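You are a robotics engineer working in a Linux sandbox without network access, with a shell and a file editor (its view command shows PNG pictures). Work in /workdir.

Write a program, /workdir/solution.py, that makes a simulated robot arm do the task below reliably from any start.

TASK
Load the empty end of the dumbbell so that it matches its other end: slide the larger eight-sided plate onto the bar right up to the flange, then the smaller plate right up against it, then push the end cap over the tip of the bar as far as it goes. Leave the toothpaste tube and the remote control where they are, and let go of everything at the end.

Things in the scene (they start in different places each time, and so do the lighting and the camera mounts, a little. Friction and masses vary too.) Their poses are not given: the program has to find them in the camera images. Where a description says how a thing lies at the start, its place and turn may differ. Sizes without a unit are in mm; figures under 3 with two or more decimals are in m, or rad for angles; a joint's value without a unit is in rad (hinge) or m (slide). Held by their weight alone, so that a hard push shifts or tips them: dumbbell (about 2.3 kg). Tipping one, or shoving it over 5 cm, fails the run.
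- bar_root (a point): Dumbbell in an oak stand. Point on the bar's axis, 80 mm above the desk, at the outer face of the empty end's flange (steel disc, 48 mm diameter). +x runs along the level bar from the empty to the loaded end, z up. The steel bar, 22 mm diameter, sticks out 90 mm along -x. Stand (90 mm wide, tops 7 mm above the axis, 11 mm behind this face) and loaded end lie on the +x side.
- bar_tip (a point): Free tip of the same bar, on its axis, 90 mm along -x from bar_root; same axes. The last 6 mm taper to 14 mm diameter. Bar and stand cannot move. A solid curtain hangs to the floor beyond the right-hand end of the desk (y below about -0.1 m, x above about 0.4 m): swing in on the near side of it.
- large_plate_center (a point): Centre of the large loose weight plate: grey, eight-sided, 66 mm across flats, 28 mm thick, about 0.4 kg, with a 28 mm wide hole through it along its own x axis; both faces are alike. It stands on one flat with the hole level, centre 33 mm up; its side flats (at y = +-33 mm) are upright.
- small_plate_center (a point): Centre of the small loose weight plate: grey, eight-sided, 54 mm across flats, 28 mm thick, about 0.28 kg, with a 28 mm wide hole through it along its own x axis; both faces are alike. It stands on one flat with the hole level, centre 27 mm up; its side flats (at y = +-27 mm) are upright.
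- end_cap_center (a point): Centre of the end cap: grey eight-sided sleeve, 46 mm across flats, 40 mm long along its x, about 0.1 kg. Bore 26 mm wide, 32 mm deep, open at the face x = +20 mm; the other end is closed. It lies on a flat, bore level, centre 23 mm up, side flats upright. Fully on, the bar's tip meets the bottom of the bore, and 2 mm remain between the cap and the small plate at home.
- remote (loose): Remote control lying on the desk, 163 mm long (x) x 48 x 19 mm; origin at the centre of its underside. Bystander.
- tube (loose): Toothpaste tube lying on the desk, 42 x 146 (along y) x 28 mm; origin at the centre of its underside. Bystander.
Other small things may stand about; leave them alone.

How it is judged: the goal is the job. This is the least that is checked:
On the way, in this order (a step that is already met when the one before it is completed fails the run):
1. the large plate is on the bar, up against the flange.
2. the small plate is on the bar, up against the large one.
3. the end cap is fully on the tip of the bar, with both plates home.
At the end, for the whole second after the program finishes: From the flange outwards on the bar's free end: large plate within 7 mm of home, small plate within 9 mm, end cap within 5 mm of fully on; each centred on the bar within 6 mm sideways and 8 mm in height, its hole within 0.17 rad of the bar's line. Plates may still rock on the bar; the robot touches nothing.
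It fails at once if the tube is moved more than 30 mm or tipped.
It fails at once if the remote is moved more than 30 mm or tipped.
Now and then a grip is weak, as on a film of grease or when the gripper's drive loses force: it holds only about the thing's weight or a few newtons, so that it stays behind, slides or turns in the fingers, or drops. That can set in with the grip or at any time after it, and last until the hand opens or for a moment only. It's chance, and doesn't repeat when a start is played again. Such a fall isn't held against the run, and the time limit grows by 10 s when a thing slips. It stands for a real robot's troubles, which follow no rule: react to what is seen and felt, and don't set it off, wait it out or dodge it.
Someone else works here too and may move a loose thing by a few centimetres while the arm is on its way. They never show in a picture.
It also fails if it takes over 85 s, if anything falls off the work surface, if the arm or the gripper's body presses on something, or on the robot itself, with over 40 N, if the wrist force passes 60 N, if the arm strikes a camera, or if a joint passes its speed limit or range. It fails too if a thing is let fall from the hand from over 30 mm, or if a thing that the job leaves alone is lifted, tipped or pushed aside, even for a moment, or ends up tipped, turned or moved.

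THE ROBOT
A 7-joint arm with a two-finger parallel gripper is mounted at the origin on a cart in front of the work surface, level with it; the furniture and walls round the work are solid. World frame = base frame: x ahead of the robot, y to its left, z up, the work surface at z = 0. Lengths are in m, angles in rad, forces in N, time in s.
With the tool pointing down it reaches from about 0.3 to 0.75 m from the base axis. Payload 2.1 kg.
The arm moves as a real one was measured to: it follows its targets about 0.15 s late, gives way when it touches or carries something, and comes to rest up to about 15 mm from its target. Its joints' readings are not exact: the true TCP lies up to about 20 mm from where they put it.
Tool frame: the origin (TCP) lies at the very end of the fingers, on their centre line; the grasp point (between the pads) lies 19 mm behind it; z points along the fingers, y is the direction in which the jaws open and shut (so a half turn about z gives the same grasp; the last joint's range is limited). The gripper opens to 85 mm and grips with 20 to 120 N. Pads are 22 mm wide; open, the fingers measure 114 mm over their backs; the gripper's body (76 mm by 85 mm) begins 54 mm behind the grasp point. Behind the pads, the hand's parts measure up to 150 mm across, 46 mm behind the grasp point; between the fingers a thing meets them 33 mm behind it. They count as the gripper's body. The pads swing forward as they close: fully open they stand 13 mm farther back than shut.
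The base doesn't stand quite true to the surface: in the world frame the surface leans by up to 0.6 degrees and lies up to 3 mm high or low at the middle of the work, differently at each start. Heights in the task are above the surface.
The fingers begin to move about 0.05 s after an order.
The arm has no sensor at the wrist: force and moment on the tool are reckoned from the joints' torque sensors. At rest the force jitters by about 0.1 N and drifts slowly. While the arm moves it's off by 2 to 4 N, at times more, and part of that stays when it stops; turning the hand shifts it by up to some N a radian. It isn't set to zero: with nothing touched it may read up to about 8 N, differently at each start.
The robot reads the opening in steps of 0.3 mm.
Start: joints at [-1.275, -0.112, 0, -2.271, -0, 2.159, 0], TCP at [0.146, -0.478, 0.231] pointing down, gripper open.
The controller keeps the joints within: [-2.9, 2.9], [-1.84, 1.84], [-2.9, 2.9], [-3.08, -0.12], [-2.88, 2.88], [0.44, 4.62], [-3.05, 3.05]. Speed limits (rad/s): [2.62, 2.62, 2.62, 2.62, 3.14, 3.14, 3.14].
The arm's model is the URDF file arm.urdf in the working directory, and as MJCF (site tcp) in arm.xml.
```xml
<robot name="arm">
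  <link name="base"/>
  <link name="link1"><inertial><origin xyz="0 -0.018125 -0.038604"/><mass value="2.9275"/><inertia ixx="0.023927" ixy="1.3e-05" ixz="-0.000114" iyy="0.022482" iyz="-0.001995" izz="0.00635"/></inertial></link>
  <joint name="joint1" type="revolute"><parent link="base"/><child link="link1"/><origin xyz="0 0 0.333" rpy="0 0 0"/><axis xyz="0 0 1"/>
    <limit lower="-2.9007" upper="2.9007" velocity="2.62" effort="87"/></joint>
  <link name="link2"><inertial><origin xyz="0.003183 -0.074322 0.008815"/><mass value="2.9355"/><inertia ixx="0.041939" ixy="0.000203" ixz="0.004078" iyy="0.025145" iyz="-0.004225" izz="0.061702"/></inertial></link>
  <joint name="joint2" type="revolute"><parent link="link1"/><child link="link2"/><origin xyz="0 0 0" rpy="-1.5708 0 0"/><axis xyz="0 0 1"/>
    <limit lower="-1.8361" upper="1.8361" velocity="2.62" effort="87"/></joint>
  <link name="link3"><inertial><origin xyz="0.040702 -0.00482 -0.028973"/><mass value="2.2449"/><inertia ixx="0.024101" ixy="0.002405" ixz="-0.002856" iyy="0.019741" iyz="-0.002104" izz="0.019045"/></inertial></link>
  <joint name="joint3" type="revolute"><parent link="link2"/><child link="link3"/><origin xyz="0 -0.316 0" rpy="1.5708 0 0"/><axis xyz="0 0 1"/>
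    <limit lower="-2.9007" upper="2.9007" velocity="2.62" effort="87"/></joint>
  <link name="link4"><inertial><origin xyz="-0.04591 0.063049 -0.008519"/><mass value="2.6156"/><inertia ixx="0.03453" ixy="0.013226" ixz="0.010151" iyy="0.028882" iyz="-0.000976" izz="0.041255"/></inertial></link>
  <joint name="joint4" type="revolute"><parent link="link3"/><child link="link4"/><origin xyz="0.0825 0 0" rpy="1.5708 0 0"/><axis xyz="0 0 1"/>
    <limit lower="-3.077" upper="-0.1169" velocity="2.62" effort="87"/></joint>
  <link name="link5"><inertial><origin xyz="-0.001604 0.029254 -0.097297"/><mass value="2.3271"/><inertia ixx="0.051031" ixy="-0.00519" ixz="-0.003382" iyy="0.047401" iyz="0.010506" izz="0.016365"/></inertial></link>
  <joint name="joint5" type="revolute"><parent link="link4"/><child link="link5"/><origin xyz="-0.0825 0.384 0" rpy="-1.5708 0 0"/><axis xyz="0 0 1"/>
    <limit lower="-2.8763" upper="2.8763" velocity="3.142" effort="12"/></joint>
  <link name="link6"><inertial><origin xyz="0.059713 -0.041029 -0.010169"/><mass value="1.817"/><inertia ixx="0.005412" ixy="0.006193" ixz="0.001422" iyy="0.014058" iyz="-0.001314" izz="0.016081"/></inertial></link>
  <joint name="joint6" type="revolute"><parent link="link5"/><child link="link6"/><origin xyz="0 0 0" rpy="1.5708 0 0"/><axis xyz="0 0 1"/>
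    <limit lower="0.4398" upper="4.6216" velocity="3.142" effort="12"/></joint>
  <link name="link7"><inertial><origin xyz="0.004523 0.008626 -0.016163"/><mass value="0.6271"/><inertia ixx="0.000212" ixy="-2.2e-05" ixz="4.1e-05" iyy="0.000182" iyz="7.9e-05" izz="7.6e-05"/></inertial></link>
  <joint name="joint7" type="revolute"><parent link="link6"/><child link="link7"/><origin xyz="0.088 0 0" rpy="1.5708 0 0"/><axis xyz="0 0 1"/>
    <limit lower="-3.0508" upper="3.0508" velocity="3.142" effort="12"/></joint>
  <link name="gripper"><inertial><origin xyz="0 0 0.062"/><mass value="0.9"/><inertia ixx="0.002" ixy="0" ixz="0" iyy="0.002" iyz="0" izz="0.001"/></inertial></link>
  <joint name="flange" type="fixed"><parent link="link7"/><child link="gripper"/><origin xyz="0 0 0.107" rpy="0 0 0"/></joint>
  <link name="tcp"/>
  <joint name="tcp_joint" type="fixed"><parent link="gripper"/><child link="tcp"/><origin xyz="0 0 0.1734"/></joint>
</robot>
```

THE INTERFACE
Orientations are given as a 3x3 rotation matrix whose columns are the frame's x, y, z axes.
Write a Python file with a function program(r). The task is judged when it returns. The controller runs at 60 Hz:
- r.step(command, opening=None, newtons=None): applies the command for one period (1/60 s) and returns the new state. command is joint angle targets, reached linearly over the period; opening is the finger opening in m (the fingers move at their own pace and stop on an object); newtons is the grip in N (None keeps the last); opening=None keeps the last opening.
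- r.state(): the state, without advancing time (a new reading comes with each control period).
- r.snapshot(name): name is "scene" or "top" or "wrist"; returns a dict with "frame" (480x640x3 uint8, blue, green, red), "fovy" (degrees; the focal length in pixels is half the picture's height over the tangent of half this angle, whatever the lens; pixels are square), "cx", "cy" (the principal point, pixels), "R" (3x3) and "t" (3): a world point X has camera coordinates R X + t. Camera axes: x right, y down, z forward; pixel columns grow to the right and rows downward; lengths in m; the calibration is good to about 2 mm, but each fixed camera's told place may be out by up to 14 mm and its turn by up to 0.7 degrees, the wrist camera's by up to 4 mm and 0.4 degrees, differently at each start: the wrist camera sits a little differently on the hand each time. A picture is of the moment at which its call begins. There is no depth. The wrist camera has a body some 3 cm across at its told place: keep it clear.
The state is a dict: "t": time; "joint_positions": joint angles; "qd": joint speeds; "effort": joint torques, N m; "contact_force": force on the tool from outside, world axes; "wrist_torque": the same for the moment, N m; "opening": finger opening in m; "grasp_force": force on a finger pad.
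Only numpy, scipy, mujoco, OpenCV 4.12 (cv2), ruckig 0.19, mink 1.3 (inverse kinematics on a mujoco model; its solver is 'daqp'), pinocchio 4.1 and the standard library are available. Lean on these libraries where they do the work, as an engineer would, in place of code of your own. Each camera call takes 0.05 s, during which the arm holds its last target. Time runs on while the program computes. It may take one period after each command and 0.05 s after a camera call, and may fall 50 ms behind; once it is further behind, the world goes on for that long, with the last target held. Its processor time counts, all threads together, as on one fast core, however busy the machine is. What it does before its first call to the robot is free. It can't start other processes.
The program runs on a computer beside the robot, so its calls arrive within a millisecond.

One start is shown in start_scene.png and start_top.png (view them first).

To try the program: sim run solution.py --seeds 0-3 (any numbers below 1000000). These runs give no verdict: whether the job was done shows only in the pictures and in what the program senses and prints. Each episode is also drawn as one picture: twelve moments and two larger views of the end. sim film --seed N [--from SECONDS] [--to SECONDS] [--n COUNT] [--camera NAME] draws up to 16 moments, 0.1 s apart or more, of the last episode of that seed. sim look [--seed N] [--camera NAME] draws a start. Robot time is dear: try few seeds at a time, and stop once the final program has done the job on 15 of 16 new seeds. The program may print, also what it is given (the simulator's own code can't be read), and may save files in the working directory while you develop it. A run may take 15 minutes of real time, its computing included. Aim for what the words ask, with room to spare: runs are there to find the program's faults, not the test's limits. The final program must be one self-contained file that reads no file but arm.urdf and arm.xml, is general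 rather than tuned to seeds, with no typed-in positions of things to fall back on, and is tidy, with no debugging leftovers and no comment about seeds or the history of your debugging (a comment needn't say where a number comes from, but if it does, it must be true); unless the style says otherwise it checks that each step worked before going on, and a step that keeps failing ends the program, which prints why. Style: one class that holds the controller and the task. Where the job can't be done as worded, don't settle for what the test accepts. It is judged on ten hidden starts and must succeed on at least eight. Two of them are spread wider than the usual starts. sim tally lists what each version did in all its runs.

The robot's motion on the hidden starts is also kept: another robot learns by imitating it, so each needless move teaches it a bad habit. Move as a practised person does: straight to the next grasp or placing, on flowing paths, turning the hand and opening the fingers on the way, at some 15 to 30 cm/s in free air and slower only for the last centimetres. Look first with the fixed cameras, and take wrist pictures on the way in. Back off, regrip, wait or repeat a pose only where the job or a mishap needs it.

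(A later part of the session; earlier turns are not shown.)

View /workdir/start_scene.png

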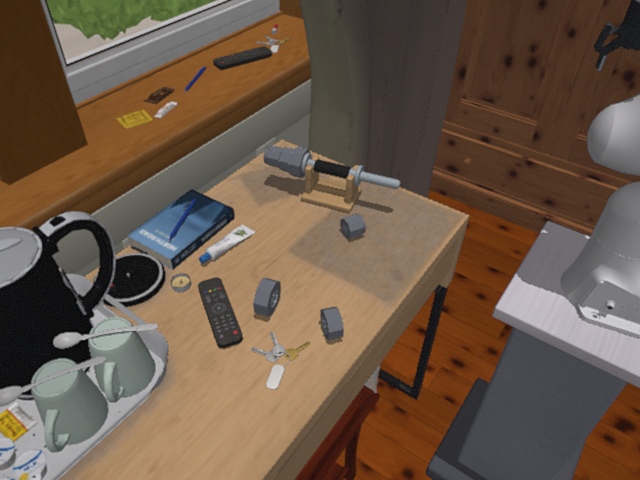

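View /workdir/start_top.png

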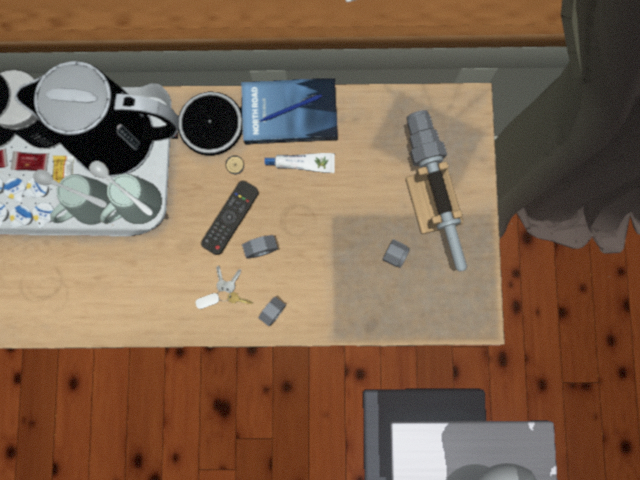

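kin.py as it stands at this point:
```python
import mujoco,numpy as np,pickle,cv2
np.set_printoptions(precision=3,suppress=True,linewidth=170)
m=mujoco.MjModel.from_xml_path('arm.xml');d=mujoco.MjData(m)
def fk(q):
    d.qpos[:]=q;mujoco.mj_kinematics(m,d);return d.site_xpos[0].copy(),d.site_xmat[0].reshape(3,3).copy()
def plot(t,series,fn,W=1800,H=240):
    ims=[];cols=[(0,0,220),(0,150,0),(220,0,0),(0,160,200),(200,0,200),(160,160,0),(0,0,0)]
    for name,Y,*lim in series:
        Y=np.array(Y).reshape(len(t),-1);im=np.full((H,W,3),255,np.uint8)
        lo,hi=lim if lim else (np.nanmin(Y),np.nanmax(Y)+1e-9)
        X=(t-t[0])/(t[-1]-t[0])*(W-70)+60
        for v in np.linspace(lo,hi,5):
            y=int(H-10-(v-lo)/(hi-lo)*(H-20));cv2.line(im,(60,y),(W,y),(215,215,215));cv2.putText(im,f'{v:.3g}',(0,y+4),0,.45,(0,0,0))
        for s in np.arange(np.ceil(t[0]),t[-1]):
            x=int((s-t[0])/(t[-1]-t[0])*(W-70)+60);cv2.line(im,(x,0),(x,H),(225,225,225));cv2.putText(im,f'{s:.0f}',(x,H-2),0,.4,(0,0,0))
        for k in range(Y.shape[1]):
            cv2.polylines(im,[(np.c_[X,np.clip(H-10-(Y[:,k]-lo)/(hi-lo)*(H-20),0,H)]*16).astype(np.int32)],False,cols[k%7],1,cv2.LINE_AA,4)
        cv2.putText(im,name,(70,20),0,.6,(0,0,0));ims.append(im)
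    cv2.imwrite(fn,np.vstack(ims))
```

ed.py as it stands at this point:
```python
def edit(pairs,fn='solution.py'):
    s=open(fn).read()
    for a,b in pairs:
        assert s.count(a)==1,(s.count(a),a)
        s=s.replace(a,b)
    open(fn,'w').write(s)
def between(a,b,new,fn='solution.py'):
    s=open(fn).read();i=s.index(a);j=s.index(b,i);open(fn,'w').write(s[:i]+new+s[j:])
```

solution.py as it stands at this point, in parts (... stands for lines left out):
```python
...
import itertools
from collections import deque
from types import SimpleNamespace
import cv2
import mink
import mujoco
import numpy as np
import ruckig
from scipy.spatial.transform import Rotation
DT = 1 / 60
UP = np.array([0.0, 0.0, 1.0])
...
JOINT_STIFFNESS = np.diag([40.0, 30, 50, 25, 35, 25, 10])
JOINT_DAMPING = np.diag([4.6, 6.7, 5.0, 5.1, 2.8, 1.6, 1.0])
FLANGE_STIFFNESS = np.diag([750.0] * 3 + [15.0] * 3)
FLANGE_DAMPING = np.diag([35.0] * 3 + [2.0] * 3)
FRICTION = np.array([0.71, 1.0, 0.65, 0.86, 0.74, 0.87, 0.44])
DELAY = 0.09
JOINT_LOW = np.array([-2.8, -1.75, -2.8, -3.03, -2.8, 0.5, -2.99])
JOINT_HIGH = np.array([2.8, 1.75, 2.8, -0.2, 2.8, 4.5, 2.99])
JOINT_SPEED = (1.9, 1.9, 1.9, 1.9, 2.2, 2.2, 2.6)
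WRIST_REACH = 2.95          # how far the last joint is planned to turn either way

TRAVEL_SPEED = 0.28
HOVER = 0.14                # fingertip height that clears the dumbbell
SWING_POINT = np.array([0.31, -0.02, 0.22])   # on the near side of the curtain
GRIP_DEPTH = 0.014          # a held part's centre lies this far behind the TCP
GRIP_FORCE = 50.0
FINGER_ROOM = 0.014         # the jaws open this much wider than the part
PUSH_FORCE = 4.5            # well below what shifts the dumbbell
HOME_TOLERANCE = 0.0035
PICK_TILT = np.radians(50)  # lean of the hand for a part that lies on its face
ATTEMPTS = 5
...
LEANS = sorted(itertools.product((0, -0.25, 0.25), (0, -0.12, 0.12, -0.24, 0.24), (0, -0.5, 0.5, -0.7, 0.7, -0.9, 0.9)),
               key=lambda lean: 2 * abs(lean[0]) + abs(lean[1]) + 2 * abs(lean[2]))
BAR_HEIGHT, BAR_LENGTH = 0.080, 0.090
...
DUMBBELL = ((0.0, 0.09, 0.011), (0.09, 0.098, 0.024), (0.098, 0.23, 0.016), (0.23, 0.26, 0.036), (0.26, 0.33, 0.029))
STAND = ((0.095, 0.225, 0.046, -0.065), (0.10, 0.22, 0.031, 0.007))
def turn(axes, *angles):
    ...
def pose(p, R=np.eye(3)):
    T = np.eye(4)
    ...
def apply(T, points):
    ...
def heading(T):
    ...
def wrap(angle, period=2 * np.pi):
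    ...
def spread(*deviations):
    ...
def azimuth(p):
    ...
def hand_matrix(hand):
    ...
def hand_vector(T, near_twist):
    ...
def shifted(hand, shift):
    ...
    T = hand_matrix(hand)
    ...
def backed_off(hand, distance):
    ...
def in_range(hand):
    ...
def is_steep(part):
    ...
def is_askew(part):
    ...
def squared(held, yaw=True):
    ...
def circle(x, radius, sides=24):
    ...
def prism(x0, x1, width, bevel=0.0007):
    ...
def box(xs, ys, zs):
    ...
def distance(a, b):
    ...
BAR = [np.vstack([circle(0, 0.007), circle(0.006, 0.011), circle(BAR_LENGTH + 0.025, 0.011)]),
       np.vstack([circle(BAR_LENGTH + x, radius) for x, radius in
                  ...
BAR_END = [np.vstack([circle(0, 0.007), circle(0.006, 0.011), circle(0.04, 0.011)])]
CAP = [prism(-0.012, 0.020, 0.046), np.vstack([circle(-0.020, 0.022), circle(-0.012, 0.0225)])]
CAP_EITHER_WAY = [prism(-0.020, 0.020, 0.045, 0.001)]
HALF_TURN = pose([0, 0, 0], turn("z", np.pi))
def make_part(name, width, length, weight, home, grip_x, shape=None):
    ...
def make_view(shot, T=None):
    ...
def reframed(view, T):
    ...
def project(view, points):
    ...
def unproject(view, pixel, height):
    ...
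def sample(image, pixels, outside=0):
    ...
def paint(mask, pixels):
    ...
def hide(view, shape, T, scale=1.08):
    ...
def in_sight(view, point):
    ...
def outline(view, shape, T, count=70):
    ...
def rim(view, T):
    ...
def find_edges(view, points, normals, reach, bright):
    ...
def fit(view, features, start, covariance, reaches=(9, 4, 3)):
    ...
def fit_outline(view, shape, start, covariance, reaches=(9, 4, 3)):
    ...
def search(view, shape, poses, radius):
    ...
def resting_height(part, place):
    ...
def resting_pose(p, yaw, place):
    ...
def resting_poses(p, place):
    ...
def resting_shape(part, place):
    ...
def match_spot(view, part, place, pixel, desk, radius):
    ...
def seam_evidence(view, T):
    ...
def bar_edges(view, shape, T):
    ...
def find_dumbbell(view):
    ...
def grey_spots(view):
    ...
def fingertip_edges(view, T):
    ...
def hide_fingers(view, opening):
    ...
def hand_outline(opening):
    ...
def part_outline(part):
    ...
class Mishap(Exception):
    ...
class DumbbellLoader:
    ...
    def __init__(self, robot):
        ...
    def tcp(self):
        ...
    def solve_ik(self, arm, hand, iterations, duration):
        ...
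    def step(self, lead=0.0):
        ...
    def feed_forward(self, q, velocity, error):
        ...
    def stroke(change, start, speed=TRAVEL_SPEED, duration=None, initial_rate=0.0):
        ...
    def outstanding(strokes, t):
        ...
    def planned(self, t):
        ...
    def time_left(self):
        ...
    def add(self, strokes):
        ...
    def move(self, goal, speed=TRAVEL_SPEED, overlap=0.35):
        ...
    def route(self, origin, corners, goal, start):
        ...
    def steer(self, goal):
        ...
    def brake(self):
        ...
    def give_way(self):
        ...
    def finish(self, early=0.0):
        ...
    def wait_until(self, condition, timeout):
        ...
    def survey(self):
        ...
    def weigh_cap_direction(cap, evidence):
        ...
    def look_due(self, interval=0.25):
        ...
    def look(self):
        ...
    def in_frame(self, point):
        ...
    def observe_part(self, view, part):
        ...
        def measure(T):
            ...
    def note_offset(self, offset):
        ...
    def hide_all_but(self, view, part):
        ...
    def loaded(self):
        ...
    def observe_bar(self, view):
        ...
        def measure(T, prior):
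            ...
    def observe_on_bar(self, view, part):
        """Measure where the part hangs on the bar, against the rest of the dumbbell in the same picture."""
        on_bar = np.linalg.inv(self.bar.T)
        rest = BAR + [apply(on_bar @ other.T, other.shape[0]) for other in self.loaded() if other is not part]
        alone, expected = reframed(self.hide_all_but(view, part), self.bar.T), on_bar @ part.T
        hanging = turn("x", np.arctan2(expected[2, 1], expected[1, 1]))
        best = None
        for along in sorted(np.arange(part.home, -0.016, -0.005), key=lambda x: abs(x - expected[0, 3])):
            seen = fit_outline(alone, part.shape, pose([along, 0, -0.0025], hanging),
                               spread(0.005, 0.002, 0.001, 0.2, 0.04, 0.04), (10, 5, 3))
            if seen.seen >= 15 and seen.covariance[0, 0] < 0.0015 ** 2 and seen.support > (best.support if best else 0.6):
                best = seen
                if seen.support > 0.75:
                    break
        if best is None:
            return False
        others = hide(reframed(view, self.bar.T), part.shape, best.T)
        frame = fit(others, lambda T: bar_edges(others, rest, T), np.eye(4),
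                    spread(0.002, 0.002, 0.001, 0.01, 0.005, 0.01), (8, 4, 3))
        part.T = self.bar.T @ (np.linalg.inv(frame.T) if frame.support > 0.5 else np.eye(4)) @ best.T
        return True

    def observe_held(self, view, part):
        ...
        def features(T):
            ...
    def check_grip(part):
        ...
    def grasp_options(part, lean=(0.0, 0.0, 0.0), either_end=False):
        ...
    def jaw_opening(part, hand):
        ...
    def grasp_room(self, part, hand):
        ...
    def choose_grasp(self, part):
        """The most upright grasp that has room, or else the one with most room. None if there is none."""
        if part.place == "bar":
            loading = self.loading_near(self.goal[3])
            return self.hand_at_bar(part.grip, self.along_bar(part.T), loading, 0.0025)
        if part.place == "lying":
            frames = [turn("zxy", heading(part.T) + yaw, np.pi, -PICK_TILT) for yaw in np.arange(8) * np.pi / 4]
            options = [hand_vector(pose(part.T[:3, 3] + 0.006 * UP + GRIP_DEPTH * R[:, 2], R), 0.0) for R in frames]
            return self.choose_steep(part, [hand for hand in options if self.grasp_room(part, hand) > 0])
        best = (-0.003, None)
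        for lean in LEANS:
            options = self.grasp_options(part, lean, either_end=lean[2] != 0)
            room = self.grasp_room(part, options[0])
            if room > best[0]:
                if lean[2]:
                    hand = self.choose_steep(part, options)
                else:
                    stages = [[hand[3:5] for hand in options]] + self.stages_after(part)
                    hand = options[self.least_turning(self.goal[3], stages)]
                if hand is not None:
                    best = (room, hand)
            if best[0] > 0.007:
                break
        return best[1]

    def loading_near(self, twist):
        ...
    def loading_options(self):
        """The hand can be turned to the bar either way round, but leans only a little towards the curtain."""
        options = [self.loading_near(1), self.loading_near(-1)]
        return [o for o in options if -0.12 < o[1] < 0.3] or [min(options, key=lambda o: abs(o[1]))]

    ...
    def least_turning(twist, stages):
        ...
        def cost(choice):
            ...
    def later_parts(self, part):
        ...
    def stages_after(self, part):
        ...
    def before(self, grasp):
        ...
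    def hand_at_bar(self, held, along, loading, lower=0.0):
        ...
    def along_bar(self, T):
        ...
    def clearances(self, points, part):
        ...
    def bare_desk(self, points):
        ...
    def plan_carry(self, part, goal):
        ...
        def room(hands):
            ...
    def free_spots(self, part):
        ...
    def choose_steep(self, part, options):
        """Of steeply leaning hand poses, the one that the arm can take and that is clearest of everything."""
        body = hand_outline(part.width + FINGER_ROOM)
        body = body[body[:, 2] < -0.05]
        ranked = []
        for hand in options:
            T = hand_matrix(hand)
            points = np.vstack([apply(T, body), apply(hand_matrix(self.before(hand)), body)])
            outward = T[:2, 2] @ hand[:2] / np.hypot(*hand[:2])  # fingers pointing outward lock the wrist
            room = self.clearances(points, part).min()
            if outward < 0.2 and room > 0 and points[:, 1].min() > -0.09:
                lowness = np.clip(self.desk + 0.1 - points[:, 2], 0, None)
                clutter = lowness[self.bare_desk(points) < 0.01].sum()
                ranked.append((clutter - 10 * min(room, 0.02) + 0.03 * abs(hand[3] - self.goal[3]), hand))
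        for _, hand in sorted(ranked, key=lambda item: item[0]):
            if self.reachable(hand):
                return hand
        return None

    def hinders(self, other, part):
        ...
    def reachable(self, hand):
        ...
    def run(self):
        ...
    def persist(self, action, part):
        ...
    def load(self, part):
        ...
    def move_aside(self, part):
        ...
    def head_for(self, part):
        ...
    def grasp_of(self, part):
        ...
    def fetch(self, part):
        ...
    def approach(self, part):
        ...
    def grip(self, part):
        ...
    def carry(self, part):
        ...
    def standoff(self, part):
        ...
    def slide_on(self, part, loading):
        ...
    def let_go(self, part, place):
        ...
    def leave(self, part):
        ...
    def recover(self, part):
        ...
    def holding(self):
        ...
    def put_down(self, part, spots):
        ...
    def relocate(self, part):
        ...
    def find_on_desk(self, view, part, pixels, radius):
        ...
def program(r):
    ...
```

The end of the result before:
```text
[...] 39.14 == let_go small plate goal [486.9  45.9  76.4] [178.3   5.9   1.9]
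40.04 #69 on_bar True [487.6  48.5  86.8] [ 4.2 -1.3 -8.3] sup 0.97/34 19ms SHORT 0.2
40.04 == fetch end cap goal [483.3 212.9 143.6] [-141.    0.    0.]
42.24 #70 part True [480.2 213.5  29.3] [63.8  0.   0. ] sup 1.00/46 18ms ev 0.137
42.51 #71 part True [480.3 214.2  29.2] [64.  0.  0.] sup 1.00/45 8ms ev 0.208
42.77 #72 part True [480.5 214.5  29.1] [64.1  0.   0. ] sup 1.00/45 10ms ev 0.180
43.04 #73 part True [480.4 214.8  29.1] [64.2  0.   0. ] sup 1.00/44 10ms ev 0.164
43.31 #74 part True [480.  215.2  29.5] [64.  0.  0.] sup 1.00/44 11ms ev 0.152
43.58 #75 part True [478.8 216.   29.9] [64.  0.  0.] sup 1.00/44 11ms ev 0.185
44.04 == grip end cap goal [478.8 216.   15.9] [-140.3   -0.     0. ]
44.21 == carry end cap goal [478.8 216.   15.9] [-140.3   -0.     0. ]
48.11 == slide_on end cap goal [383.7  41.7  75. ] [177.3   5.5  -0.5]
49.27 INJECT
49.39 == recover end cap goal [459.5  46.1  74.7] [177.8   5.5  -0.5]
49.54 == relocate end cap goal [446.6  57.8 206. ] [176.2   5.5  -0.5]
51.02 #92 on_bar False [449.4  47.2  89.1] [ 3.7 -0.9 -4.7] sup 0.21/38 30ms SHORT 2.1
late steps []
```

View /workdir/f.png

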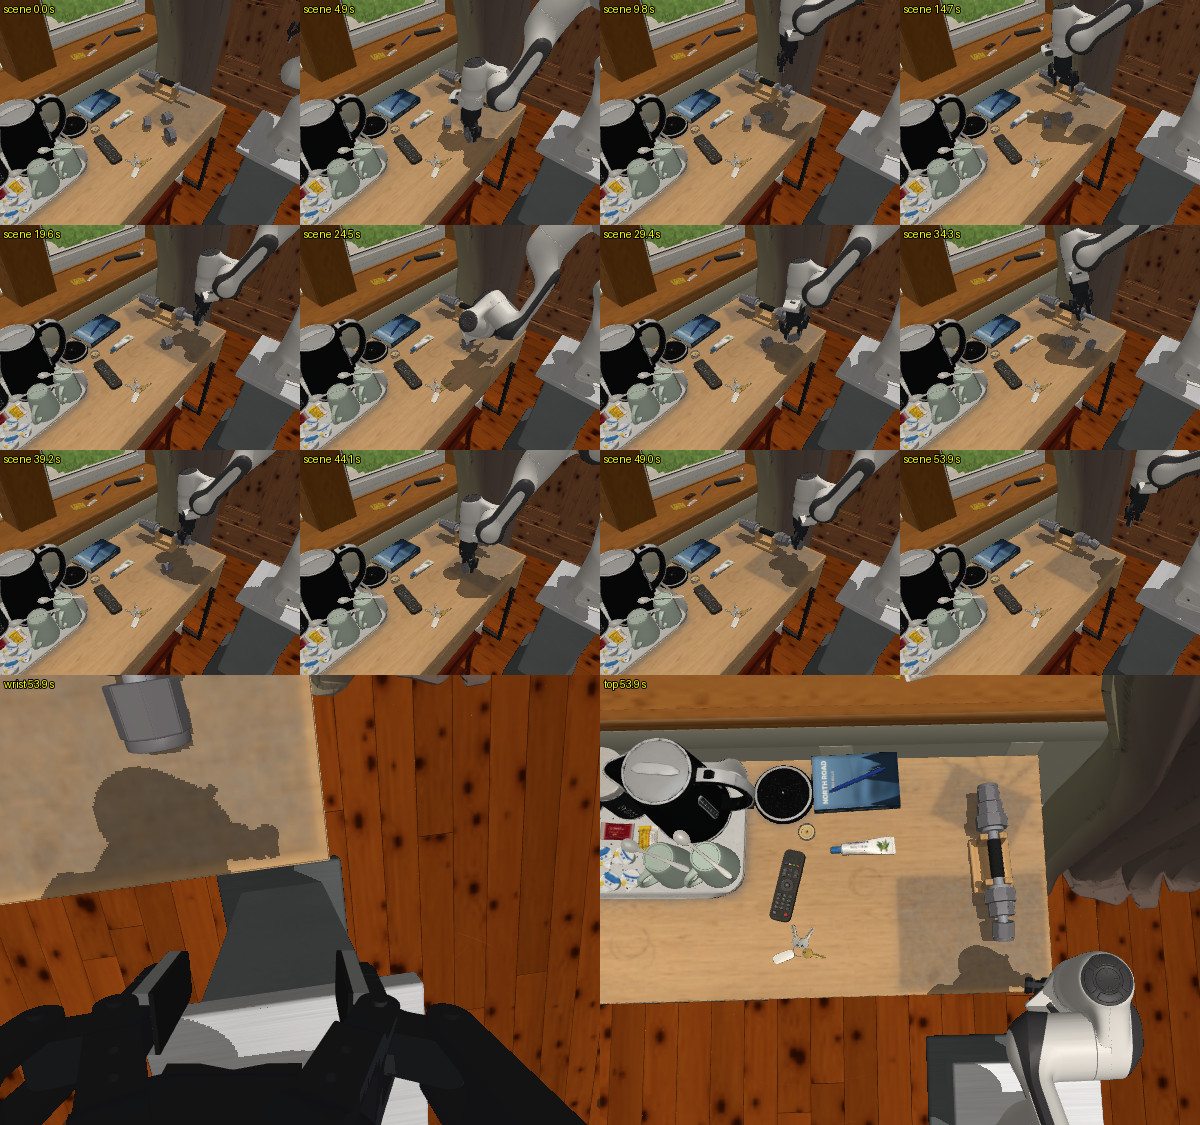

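```bash
cd /workdir && python show.py 10 i "[24,47,92]"; python - <<'E'
import pickle,numpy as np
from solution import *
d=pickle.load(open('data/top.pkl','rb'))
print(type(d));k=list(d)[0] if isinstance(d,dict) else 0;print(d[k])
E
cat t14.py
```

View /workdir/m2.png

```text
<class 'dict'>
(array([[ 9.99968978e-01, -7.87668305e-03, -1.11478703e-08,
         4.02341995e-01],
       [ 7.87668305e-03,  9.99968978e-01, -2.55600860e-09,
         1.46639344e-01],
       [ 1.11676574e-08,  2.46812106e-09,  1.00000000e+00,
         8.00003529e-02],
       [ 0.00000000e+00,  0.00000000e+00,  0.00000000e+00,
         1.00000000e+00]]), [array([[-4.86980570e-01, -8.73412803e-01, -1.32092700e-08,
         5.11086586e-01],
       [ 8.73412803e-01, -4.86980570e-01, -1.33971077e-08,
         3.99064178e-01],
       [ 5.26854754e-09, -1.80612767e-08,  1.00000000e+00,
         3.29999759e-02],
       [ 0.00000000e+00,  0.00000000e+00,  0.00000000e+00,
         1.00000000e+00]]), array([[-1.20583895e-01, -9.92703140e-01, -1.39824662e-09,
         4.31411584e-01],
       [ 9.92703140e-01, -1.20583895e-01, -1.15887480e-07,
         2.85041345e-01],
       [ 1.14873259e-07, -1.53622075e-08,  1.00000000e+00,
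         2.70000128e-02],
       [ 0.00000000e+00,  0.00000000e+00,  0.00000000e+00,
         1.00000000e+00]]), array([[-5.08060461e-01, -8.61321408e-01, -2.02099973e-08,
         6.11207076e-01],
       [ 8.61321408e-01, -5.08060461e-01,  3.60329313e-08,
         2.60580460e-01],
       [-4.13038357e-08,  8.99604384e-10,  1.00000000e+00,
         2.29999477e-02],
       [ 0.00000000e+00,  0.00000000e+00,  0.00000000e+00,
         1.00000000e+00]])])
from kin import *
from solution import *
out=pickle.load(open('data/top.pkl','rb'))
class F:
    def state(s): return dict(t=0,joint_positions=np.array([-1.275,-.112,0,-2.271,0,2.159,0]),contact_force=np.zeros(3))
def room(L,p,yaw,roll,pitch):
    H=p.T@pose([0,0,0],turn('zxy',yaw,roll,pitch))@np.linalg.inv(p.grip)
    P=np.vstack([apply(H,hand_outline(p.width+.014)),apply(p.T,part_outline(p))])
    return round(L.clearances(P-np.arange(0,.09,.015)[:,None,None]*H[:3,2],p).min()*1000)
print(len(hand_outline(.06)))
for i in range(24):
    L=DumbbellLoader(F());L.bar.T=out[i][0]
    for p,T in zip(L.parts,out[i][1]): p.T=T
    if i==5:
        print('before loading')
        for yaw in (0,.25):
          for roll in (0,-.24,.24): print(yaw,roll,[room(L,L.parts[1],yaw,roll,q) for q in np.arange(-.9,.91,.15)])
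    for p in L.parts:
        r=room(L,p,0,0,0)
        if r<15: print(i,p.name,r)
        if r<5:
          for yaw in (0,-.25,.25):
            for roll in (0,-.24,.24): print(yaw,roll,[room(L,p,yaw,roll,q) for q in np.arange(-.9,.91,.15)])
        p.T=L.bar.T@pose([p.home,0,-.003])
```

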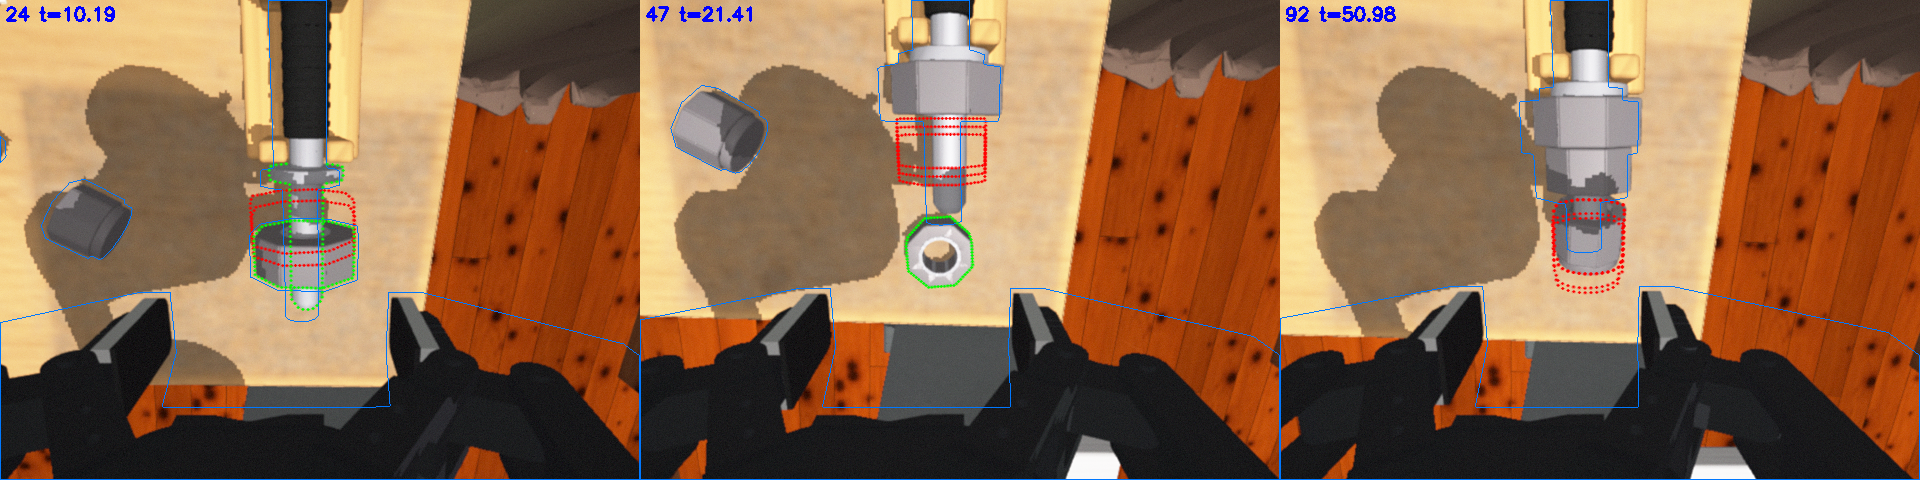

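```bash
cd /workdir && cat > t20.py <<'E'
from kin import *
from solution import *
out=pickle.load(open('data/top.pkl','rb'))
class F:
    def state(s): return dict(t=0,joint_positions=np.array([-1.275,-.112,0,-2.271,0,2.159,0]),contact_force=np.zeros(3))
np.set_printoptions(precision=0,suppress=True,linewidth=200)
tot=[]
for i in range(24):
    L=DumbbellLoader(F());L.bar.T=out[i][0]
    for p,T in zip(L.parts,out[i][1]): p.T=T
    st=[[h[3:5] for h in L.grasp_options(L.parts[0])]]+L.stages_after(L.parts[0]);tw=0;seq=[]
    for k in range(6):
        tw=st[k][L.least_turning(tw,st[k:])][0];seq.append(tw)
    tot.append(np.abs(np.diff([0]+seq)).sum()*57.3)
    print(i,L.bar.T[:2,3]*1000,round(heading(L.bar.T)*57.3),np.array([L.loading_near(1),L.loading_near(-1)]).ravel()*57.3,len(L.loading_options()),np.array(seq)*57.3,round(tot[-1]))
print(np.mean(tot))
E
python t20.py
```

```text
0 [402. 147.] 0 [ 157.    0. -203.  -16.] 1 [ 81. 157.  63. 157. -83. 157.] 825
1 [507.  44.] 22 [ 199.   18. -161.   -0.] 1 [ -66. -161.  -45. -161.  -96. -161.] 523
2 [535.  59.] 2 [ 175.    5. -185.  -11.] 1 [ 80. 175. 141. 175. -35. 175.] 663
3 [419.  93.] 13 [ 181.    7. -179.   -6.] 2 [   3. -179.  -63. -179. -131. -179.] 512
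4 [420.  23.] 1 [ 178.    6. -182.   -7.] 1 [108. 178. 139. 178. -95. 178.] 801
5 [418. 144.] 6 [ 165.    0. -195.  -13.] 1 [  9. 165.  42. 165. -83. 165.] 907
6 [435. 125.] 9 [ 172.    3. -188.  -11.] 1 [  72.  172.   51.  172. -114.  172.] 987
7 [486.  42.] 6 [ 181.    8. -179.   -7.] 1 [ 118.  181.   39.  181. -133.  181.] 1092
8 [461. -33.] 18 [ 205.   19. -155.   -0.] 1 [-102. -155.  -53. -155.  -89. -155.] 490
9 [550.  71.] 18 [ 192.   16. -168.   -2.] 2 [  11. -168.  -16. -168. -135. -168.] 563
10 [427.  54.] 3 [ 176.    5. -184.   -8.] 1 [  22.  176.   14.  176. -143.  176.] 1137
11 [415.  77.] 1 [ 169.    2. -191.  -11.] 1 [ 97. 169. 154. 169. -96. 169.] 727
12 [431.  41.] 4 [ 178.    6. -182.   -7.] 1 [  0. 178. 123. 178. -62. 178.] 768
13 [548. 167.] 6 [ 168.    1. -192.  -17.] 1 [ 144.  168.   -1.  168. -165.  168.] 1169
14 [439. -18.] 20 [ 206.   18. -154.   -0.] 1 [-121. -154. -147. -154.  -41. -154.] 393
15 [442.  40.] 1 [ 175.    5. -185.   -9.] 1 [ 14. 175.  30. 175. -46. 175.] 906
16 [443.  98.] 8 [ 175.    4. -186.   -9.] 1 [ 42. 175.  76. 175. -67. 175.] 855
17 [455.  86.] 8 [ 177.    6. -183.   -8.] 1 [  31.  177.   95.  177. -135.  177.] 964
18 [463. 156.] 1 [ 160.    0. -200.  -17.] 1 [ 93. 160.   6. 160. -53. 160.] 896
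19 [496.  19.] 2 [ 179.    7. -181.   -8.] 1 [ 158.  179.   92.  179. -151.  179.] 1014
20 [415.  57.] 13 [ 186.    9. -174.   -4.] 2 [-108. -174.  -27. -174. -168. -174.] 484
21 [439. 133.] 2 [ 163.    0. -197.  -15.] 1 [ 27. 163. 119. 163. -60. 163.] 698
22 [459.  62.] 15 [ 188.   11. -172.   -3.] 2 [   5. -172.    5. -172. -129. -172.] 622
23 [469. -12.] 2 [ 184.    9. -176.   -5.] 2 [ -46. -176. -151. -176.  -48. -176.] 482
769.9863240857486
```

```bash
cd /workdir && python - <<'E'
from ed import *
edit([('''        """The hand can be turned to the bar either way round, but leans only a little towards the curtain."""
        options = [self.loading_near(1), self.loading_near(-1)]
        return [o for o in options if -0.12 < o[1] < 0.3] or [min(options, key=lambda o: abs(o[1]))]
''','''        """The hand can be turned to the bar either way round, unless that leans the wrist into the curtain."""
        options = [self.loading_near(1), self.loading_near(-1)]
        room = apply(self.bar.T, box((-0.06, BAR_LENGTH), (0,), (0,)))[:, 1].min() - WRIST_RADIUS - CURTAIN_Y
        limit = np.clip(room / WRIST_HEIGHT, 0.02, MAX_ROLL)
        return [o for o in options if -limit < o[1] < MAX_ROLL] or [min(options, key=lambda o: abs(o[1]))]
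'''),
("""WRIST_REACH = 2.95          # how far the last joint is planned to turn either way
""","""WRIST_REACH = 2.95          # how far the last joint is planned to turn either way
WRIST_HEIGHT, WRIST_RADIUS = 0.36, 0.06
MAX_ROLL = 0.3              # how far the hand may lean round the bar
CURTAIN_Y = -0.09
"""),
("points[:, 1].min() > -0.09","points[:, 1].min() > CURTAIN_Y"),
# drooping cap
("""        hanging = turn("x", np.arctan2(expected[2, 1], expected[1, 1]))
        best = None
        for along in sorted(np.arange(part.home, -0.016, -0.005), key=lambda x: abs(x - expected[0, 3])):
            seen = fit_outline(alone, part.shape, pose([along, 0, -0.0025], hanging),
                               spread(0.005, 0.002, 0.001, 0.2, 0.04, 0.04), (10, 5, 3))
""","""        roll, best = np.arctan2(expected[2, 1], expected[1, 1]), None
        for along in sorted(np.arange(part.home, -0.016, -0.005), key=lambda x: abs(x - expected[0, 3])):
            droop = np.clip(30 * (0.006 - along), 0, 0.4)  # only just on, it hangs askew from the tip
            start = pose([along, 0, -0.0025 - 0.008 * droop], turn("yx", -droop, roll))
            seen = fit_outline(alone, part.shape, start,
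                               spread(0.005, 0.004, 0.001 + 0.005 * droop, 0.2, 0.04 + droop / 3, 0.04), (10, 5, 3))
"""),
("""            loading = self.loading_near(self.goal[3])
            return self.hand_at_bar(part.grip, self.along_bar(part.T), loading, 0.0025)
""","""            twist, roll = self.loading_near(self.goal[3])
            droop = np.arcsin(part.T[2, 0] - self.bar.T[2, 0])
            hanging = pose([self.along_bar(part.T), 0, -0.0025 - 0.008 * droop], turn("yx", -droop, -roll))
            return hand_vector(self.bar.T @ hanging @ np.linalg.inv(part.grip), twist)
"""),
])
E
cat >> t20.py <<'E'
for i in range(24):
    L=DumbbellLoader(F());L.bar.T=out[i][0];r=[]
    for o in L.loading_options():
        arm=mink.Configuration(L.model,np.array([0,0,0,-2.2,0,2.2,0.]))
        for x in (-.05,.076):
            h=L.hand_at_bar(L.parts[0].grip,x,o)
            for w in np.linspace(np.r_[h[:3],0,0,0],h,12): L.solve_ik(arm,w,4,1.)
            r.append((round(o[1]*57),round(float(arm.q[6]),2),round(float(np.abs(L.tcp_task.compute_error(arm)[3:]).max()),3)))
    print(i,r)
E
python t20.py; cat > t21.py <<'E'
from kin import *
from solution import *
log,pics,ev=pickle.load(open('data/r_10.pkl','rb'))
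class F:
    def state(s): return pics[92]['state']
L=DumbbellLoader(F());L.offset=np.zeros(3)
w=make_view(pics[2]['shot']);L.state=pics[2]['state'];w=reframed(w,L.tcp());w.warmth=(w.image[...,2]-w.image[...,0])/400
pads=fit(w,lambda T:fingertip_edges(w,T),np.eye(4),spread(.004,.004,.004,.003,.003,.003),(20,8,4,3));cam=w.T@pads.T
print([e for e in ev if ' bar True' in e][-2:])
import re
e=[e for e in ev if ' bar True' in e][-1];n=[float(x) for x in re.findall(r'-?\d+\.\d*',e)]
L.bar.T=pose(np.array(n[1:4])/1000,turn('zy',n[4]/57.3,n[5]/57.3))
for p in L.parts: p.T=L.bar.T@pose([p.home,0,-.003],turn('x',-.1));p.place='bar'
L.state=pics[92]['state'];v=make_view(pics[92]['shot'],cam);hide_fingers(v,L.state['opening']);v.T=cam@np.linalg.inv(L.tcp())
import solution
f0=solution.fit
def f1(*a,**k):
    r=f0(*a,**k);print(np.round(r.T[:3,3]*1000,1),np.round(Rotation.from_matrix(r.T[:3,:3]).as_euler('ZYX'),2),r.seen,round(r.support,2),np.sqrt(r.covariance[0,0])*1000);return r
solution.fit=f1
print(L.observe_on_bar(v,L.parts[2]),np.linalg.inv(L.bar.T)@L.parts[2].T)
E
python t21.py
```

```text
0 [402. 147.] 0 [ 157.    0. -203.  -16.] 2 [ 81. 157.  63. 157. -83. 157.] 825
1 [507.  44.] 22 [ 199.   18. -161.   -0.] 1 [ -66. -161.  -45. -161.  -96. -161.] 523
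2 [535.  59.] 2 [ 175.    5. -185.  -11.] 2 [  80.  175.  141.  175.  -35. -185.] 603
3 [419.  93.] 13 [ 181.    7. -179.   -6.] 2 [   3. -179.  -63. -179. -131. -179.] 512
4 [420.  23.] 1 [ 178.    6. -182.   -7.] 2 [ 108.  178.  139.  178.  -95. -182.] 615
5 [418. 144.] 6 [ 165.    0. -195.  -13.] 2 [   9. -195. -137. -195.  -83.  165.] 687
6 [435. 125.] 9 [ 172.    3. -188.  -11.] 2 [-108. -188. -129. -188. -114. -188.] 453
7 [486.  42.] 6 [ 181.    8. -179.   -7.] 2 [ -62. -179. -141. -179. -133. -179.] 348
8 [461. -33.] 18 [ 205.   19. -155.   -0.] 1 [-102. -155.  -53. -155.  -89. -155.] 490
9 [550.  71.] 18 [ 192.   16. -168.   -2.] 2 [  11. -168.  -16. -168. -135. -168.] 563
10 [427.  54.] 3 [ 176.    5. -184.   -8.] 2 [-158. -184. -166. -184. -143. -184.] 303
11 [415.  77.] 1 [ 169.    2. -191.  -11.] 2 [  97.  169.  154.  169.  -96. -191.] 558
12 [431.  41.] 4 [ 178.    6. -182.   -7.] 2 [   0.  178.  123.  178.  -62. -182.] 648
13 [548. 167.] 6 [ 168.    1. -192.  -17.] 2 [ 144.  168.   -1. -192. -165. -192.] 583
14 [439. -18.] 20 [ 206.   18. -154.   -0.] 1 [-121. -154. -147. -154.  -41. -154.] 393
15 [442.  40.] 1 [ 175.    5. -185.   -9.] 2 [  14. -185. -149. -185.  -46. -185.] 561
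16 [443.  98.] 8 [ 175.    4. -186.   -9.] 2 [-138. -186. -104. -186.  -67. -186.] 585
17 [455.  86.] 8 [ 177.    6. -183.   -8.] 2 [-149. -183.  -85. -183. -135. -183.] 477
18 [463. 156.] 1 [ 160.    0. -200.  -17.] 1 [ 93. 160.   6. 160. -53. 160.] 896
19 [496.  19.] 2 [ 179.    7. -181.   -8.] 1 [ 158.  179.   92.  179. -151.  179.] 1014
20 [415.  57.] 13 [ 186.    9. -174.   -4.] 2 [-108. -174.  -27. -174. -168. -174.] 484
21 [439. 133.] 2 [ 163.    0. -197.  -15.] 2 [ 27. 163. 119. 163. -60. 163.] 698
22 [459.  62.] 15 [ 188.   11. -172.   -3.] 2 [   5. -172.    5. -172. -129. -172.] 622
23 [469. -12.] 2 [ 184.    9. -176.   -5.] 1 [134. 184.  28. 184. -48. 184.] 959
600.0905462244482
0 [(0, -2.76, 0.0), (0, -2.85, 0.0), (-16, 2.85, 0.0), (-16, 1.74, 1.382)]
1 [(0, 2.82, 0.0), (0, 2.89, 0.0)]
2 [(5, -2.88, 0.0), (5, -2.94, 0.0), (-11, 2.86, 0.0), (-11, 2.99, 1.513)]
3 [(7, -2.88, 0.0), (7, -2.99, 2.594), (-6, 2.88, 0.0), (-6, 2.94, 0.0)]
4 [(6, -2.89, 0.0), (6, -2.94, 0.0), (-7, 2.89, 0.0), (-7, 2.99, 2.54)]
5 [(0, -2.88, 0.0), (0, -2.94, 0.0), (-13, 2.87, 0.0), (-13, 1.7, 1.558)]
6 [(3, -2.88, 0.0), (3, -2.94, 0.0), (-11, 2.87, 0.0), (-11, 2.12, 2.169)]
7 [(8, -2.88, 0.0), (8, -2.99, 2.879), (-7, 2.88, 0.0), (-7, 2.94, 0.0)]
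8 [(0, 2.72, 0.0), (0, 2.81, 0.0)]
9 [(16, -2.84, 0.0), (16, -2.99, 1.628), (-2, 2.89, 0.0), (-2, 2.94, 0.0)]
10 [(5, -2.88, 0.0), (5, -2.94, 0.0), (-8, 2.88, 0.0), (-8, 2.99, 2.758)]
11 [(2, -2.88, 0.0), (2, -2.94, 0.0), (-11, 2.88, 0.0), (-11, 2.98, 3.079)]
12 [(6, -2.88, 0.0), (6, -2.94, 0.0), (-7, 2.88, 0.0), (-7, 2.99, 2.665)]
13 [(1, -2.9, 0.0), (1, -2.95, 0.0), (-17, 2.83, 0.0), (-17, 2.99, 1.651)]
14 [(0, 2.7, 0.0), (0, 2.8, 0.0)]
15 [(5, -2.88, 0.0), (5, -2.94, 0.0), (-9, 2.88, 0.0), (-9, 2.99, 2.925)]
16 [(4, -2.88, 0.0), (4, -2.94, 0.0), (-9, 2.88, 0.0), (-9, 2.23, 2.302)]
17 [(6, -2.88, 0.0), (6, -2.94, 0.0), (-8, 2.88, 0.0), (-8, 2.99, 2.903)]
18 [(0, -2.81, 0.0), (0, -2.88, 0.0)]
19 [(7, -2.88, 0.0), (7, -2.94, 0.0)]
20 [(9, -2.89, 0.0), (9, -2.99, 2.632), (-4, 2.88, 0.0), (-4, 2.94, 0.0)]
21 [(0, -2.86, 0.0), (0, -2.92, 0.0), (-15, 2.85, 0.0), (-15, 1.85, 1.899)]
22 [(11, -2.87, 0.0), (11, -2.99, 2.987), (-3, 2.88, 0.0), (-3, 2.94, 0.0)]
23 [(9, -2.88, 0.0), (9, -2.99, 2.933)]
['48.51 #90 bar True [439.5  46.8  88.6] [ 3.7 -0.7  0. ] sup 1.00/19 12ms rel [-47.9   0.5  -0.5]', '48.73 #91 bar True [439.5  46.5  88.5] [ 3.7 -0.7  0. ] sup 1.00/20 8ms rel [-36.4   1.    0.2]']
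[ 4.8 -4.  -2.4] [-0.01 -0.01 -0.07] 34 0.56 0.6850174633526426
[ 5.  -4.2 -2.5] [-0.02 -0.01 -0.12] 35 0.51 0.6095679943513909
[ 5.4 -4.2 -3.8] [-0.03 -0.16 -0.14] 32 0.84 0.719907158406867
[ 2.9 -4.2 -0. ] [-0.01  0.   -0.  ] 31 0.97 0.27752563179458717
True [[ 0.987  0.046 -0.156  0.002]
 [-0.024  0.989  0.144 -0.   ]
 [ 0.161 -0.138  0.977 -0.004]
 [ 0.     0.     0.     1.   ]]
```

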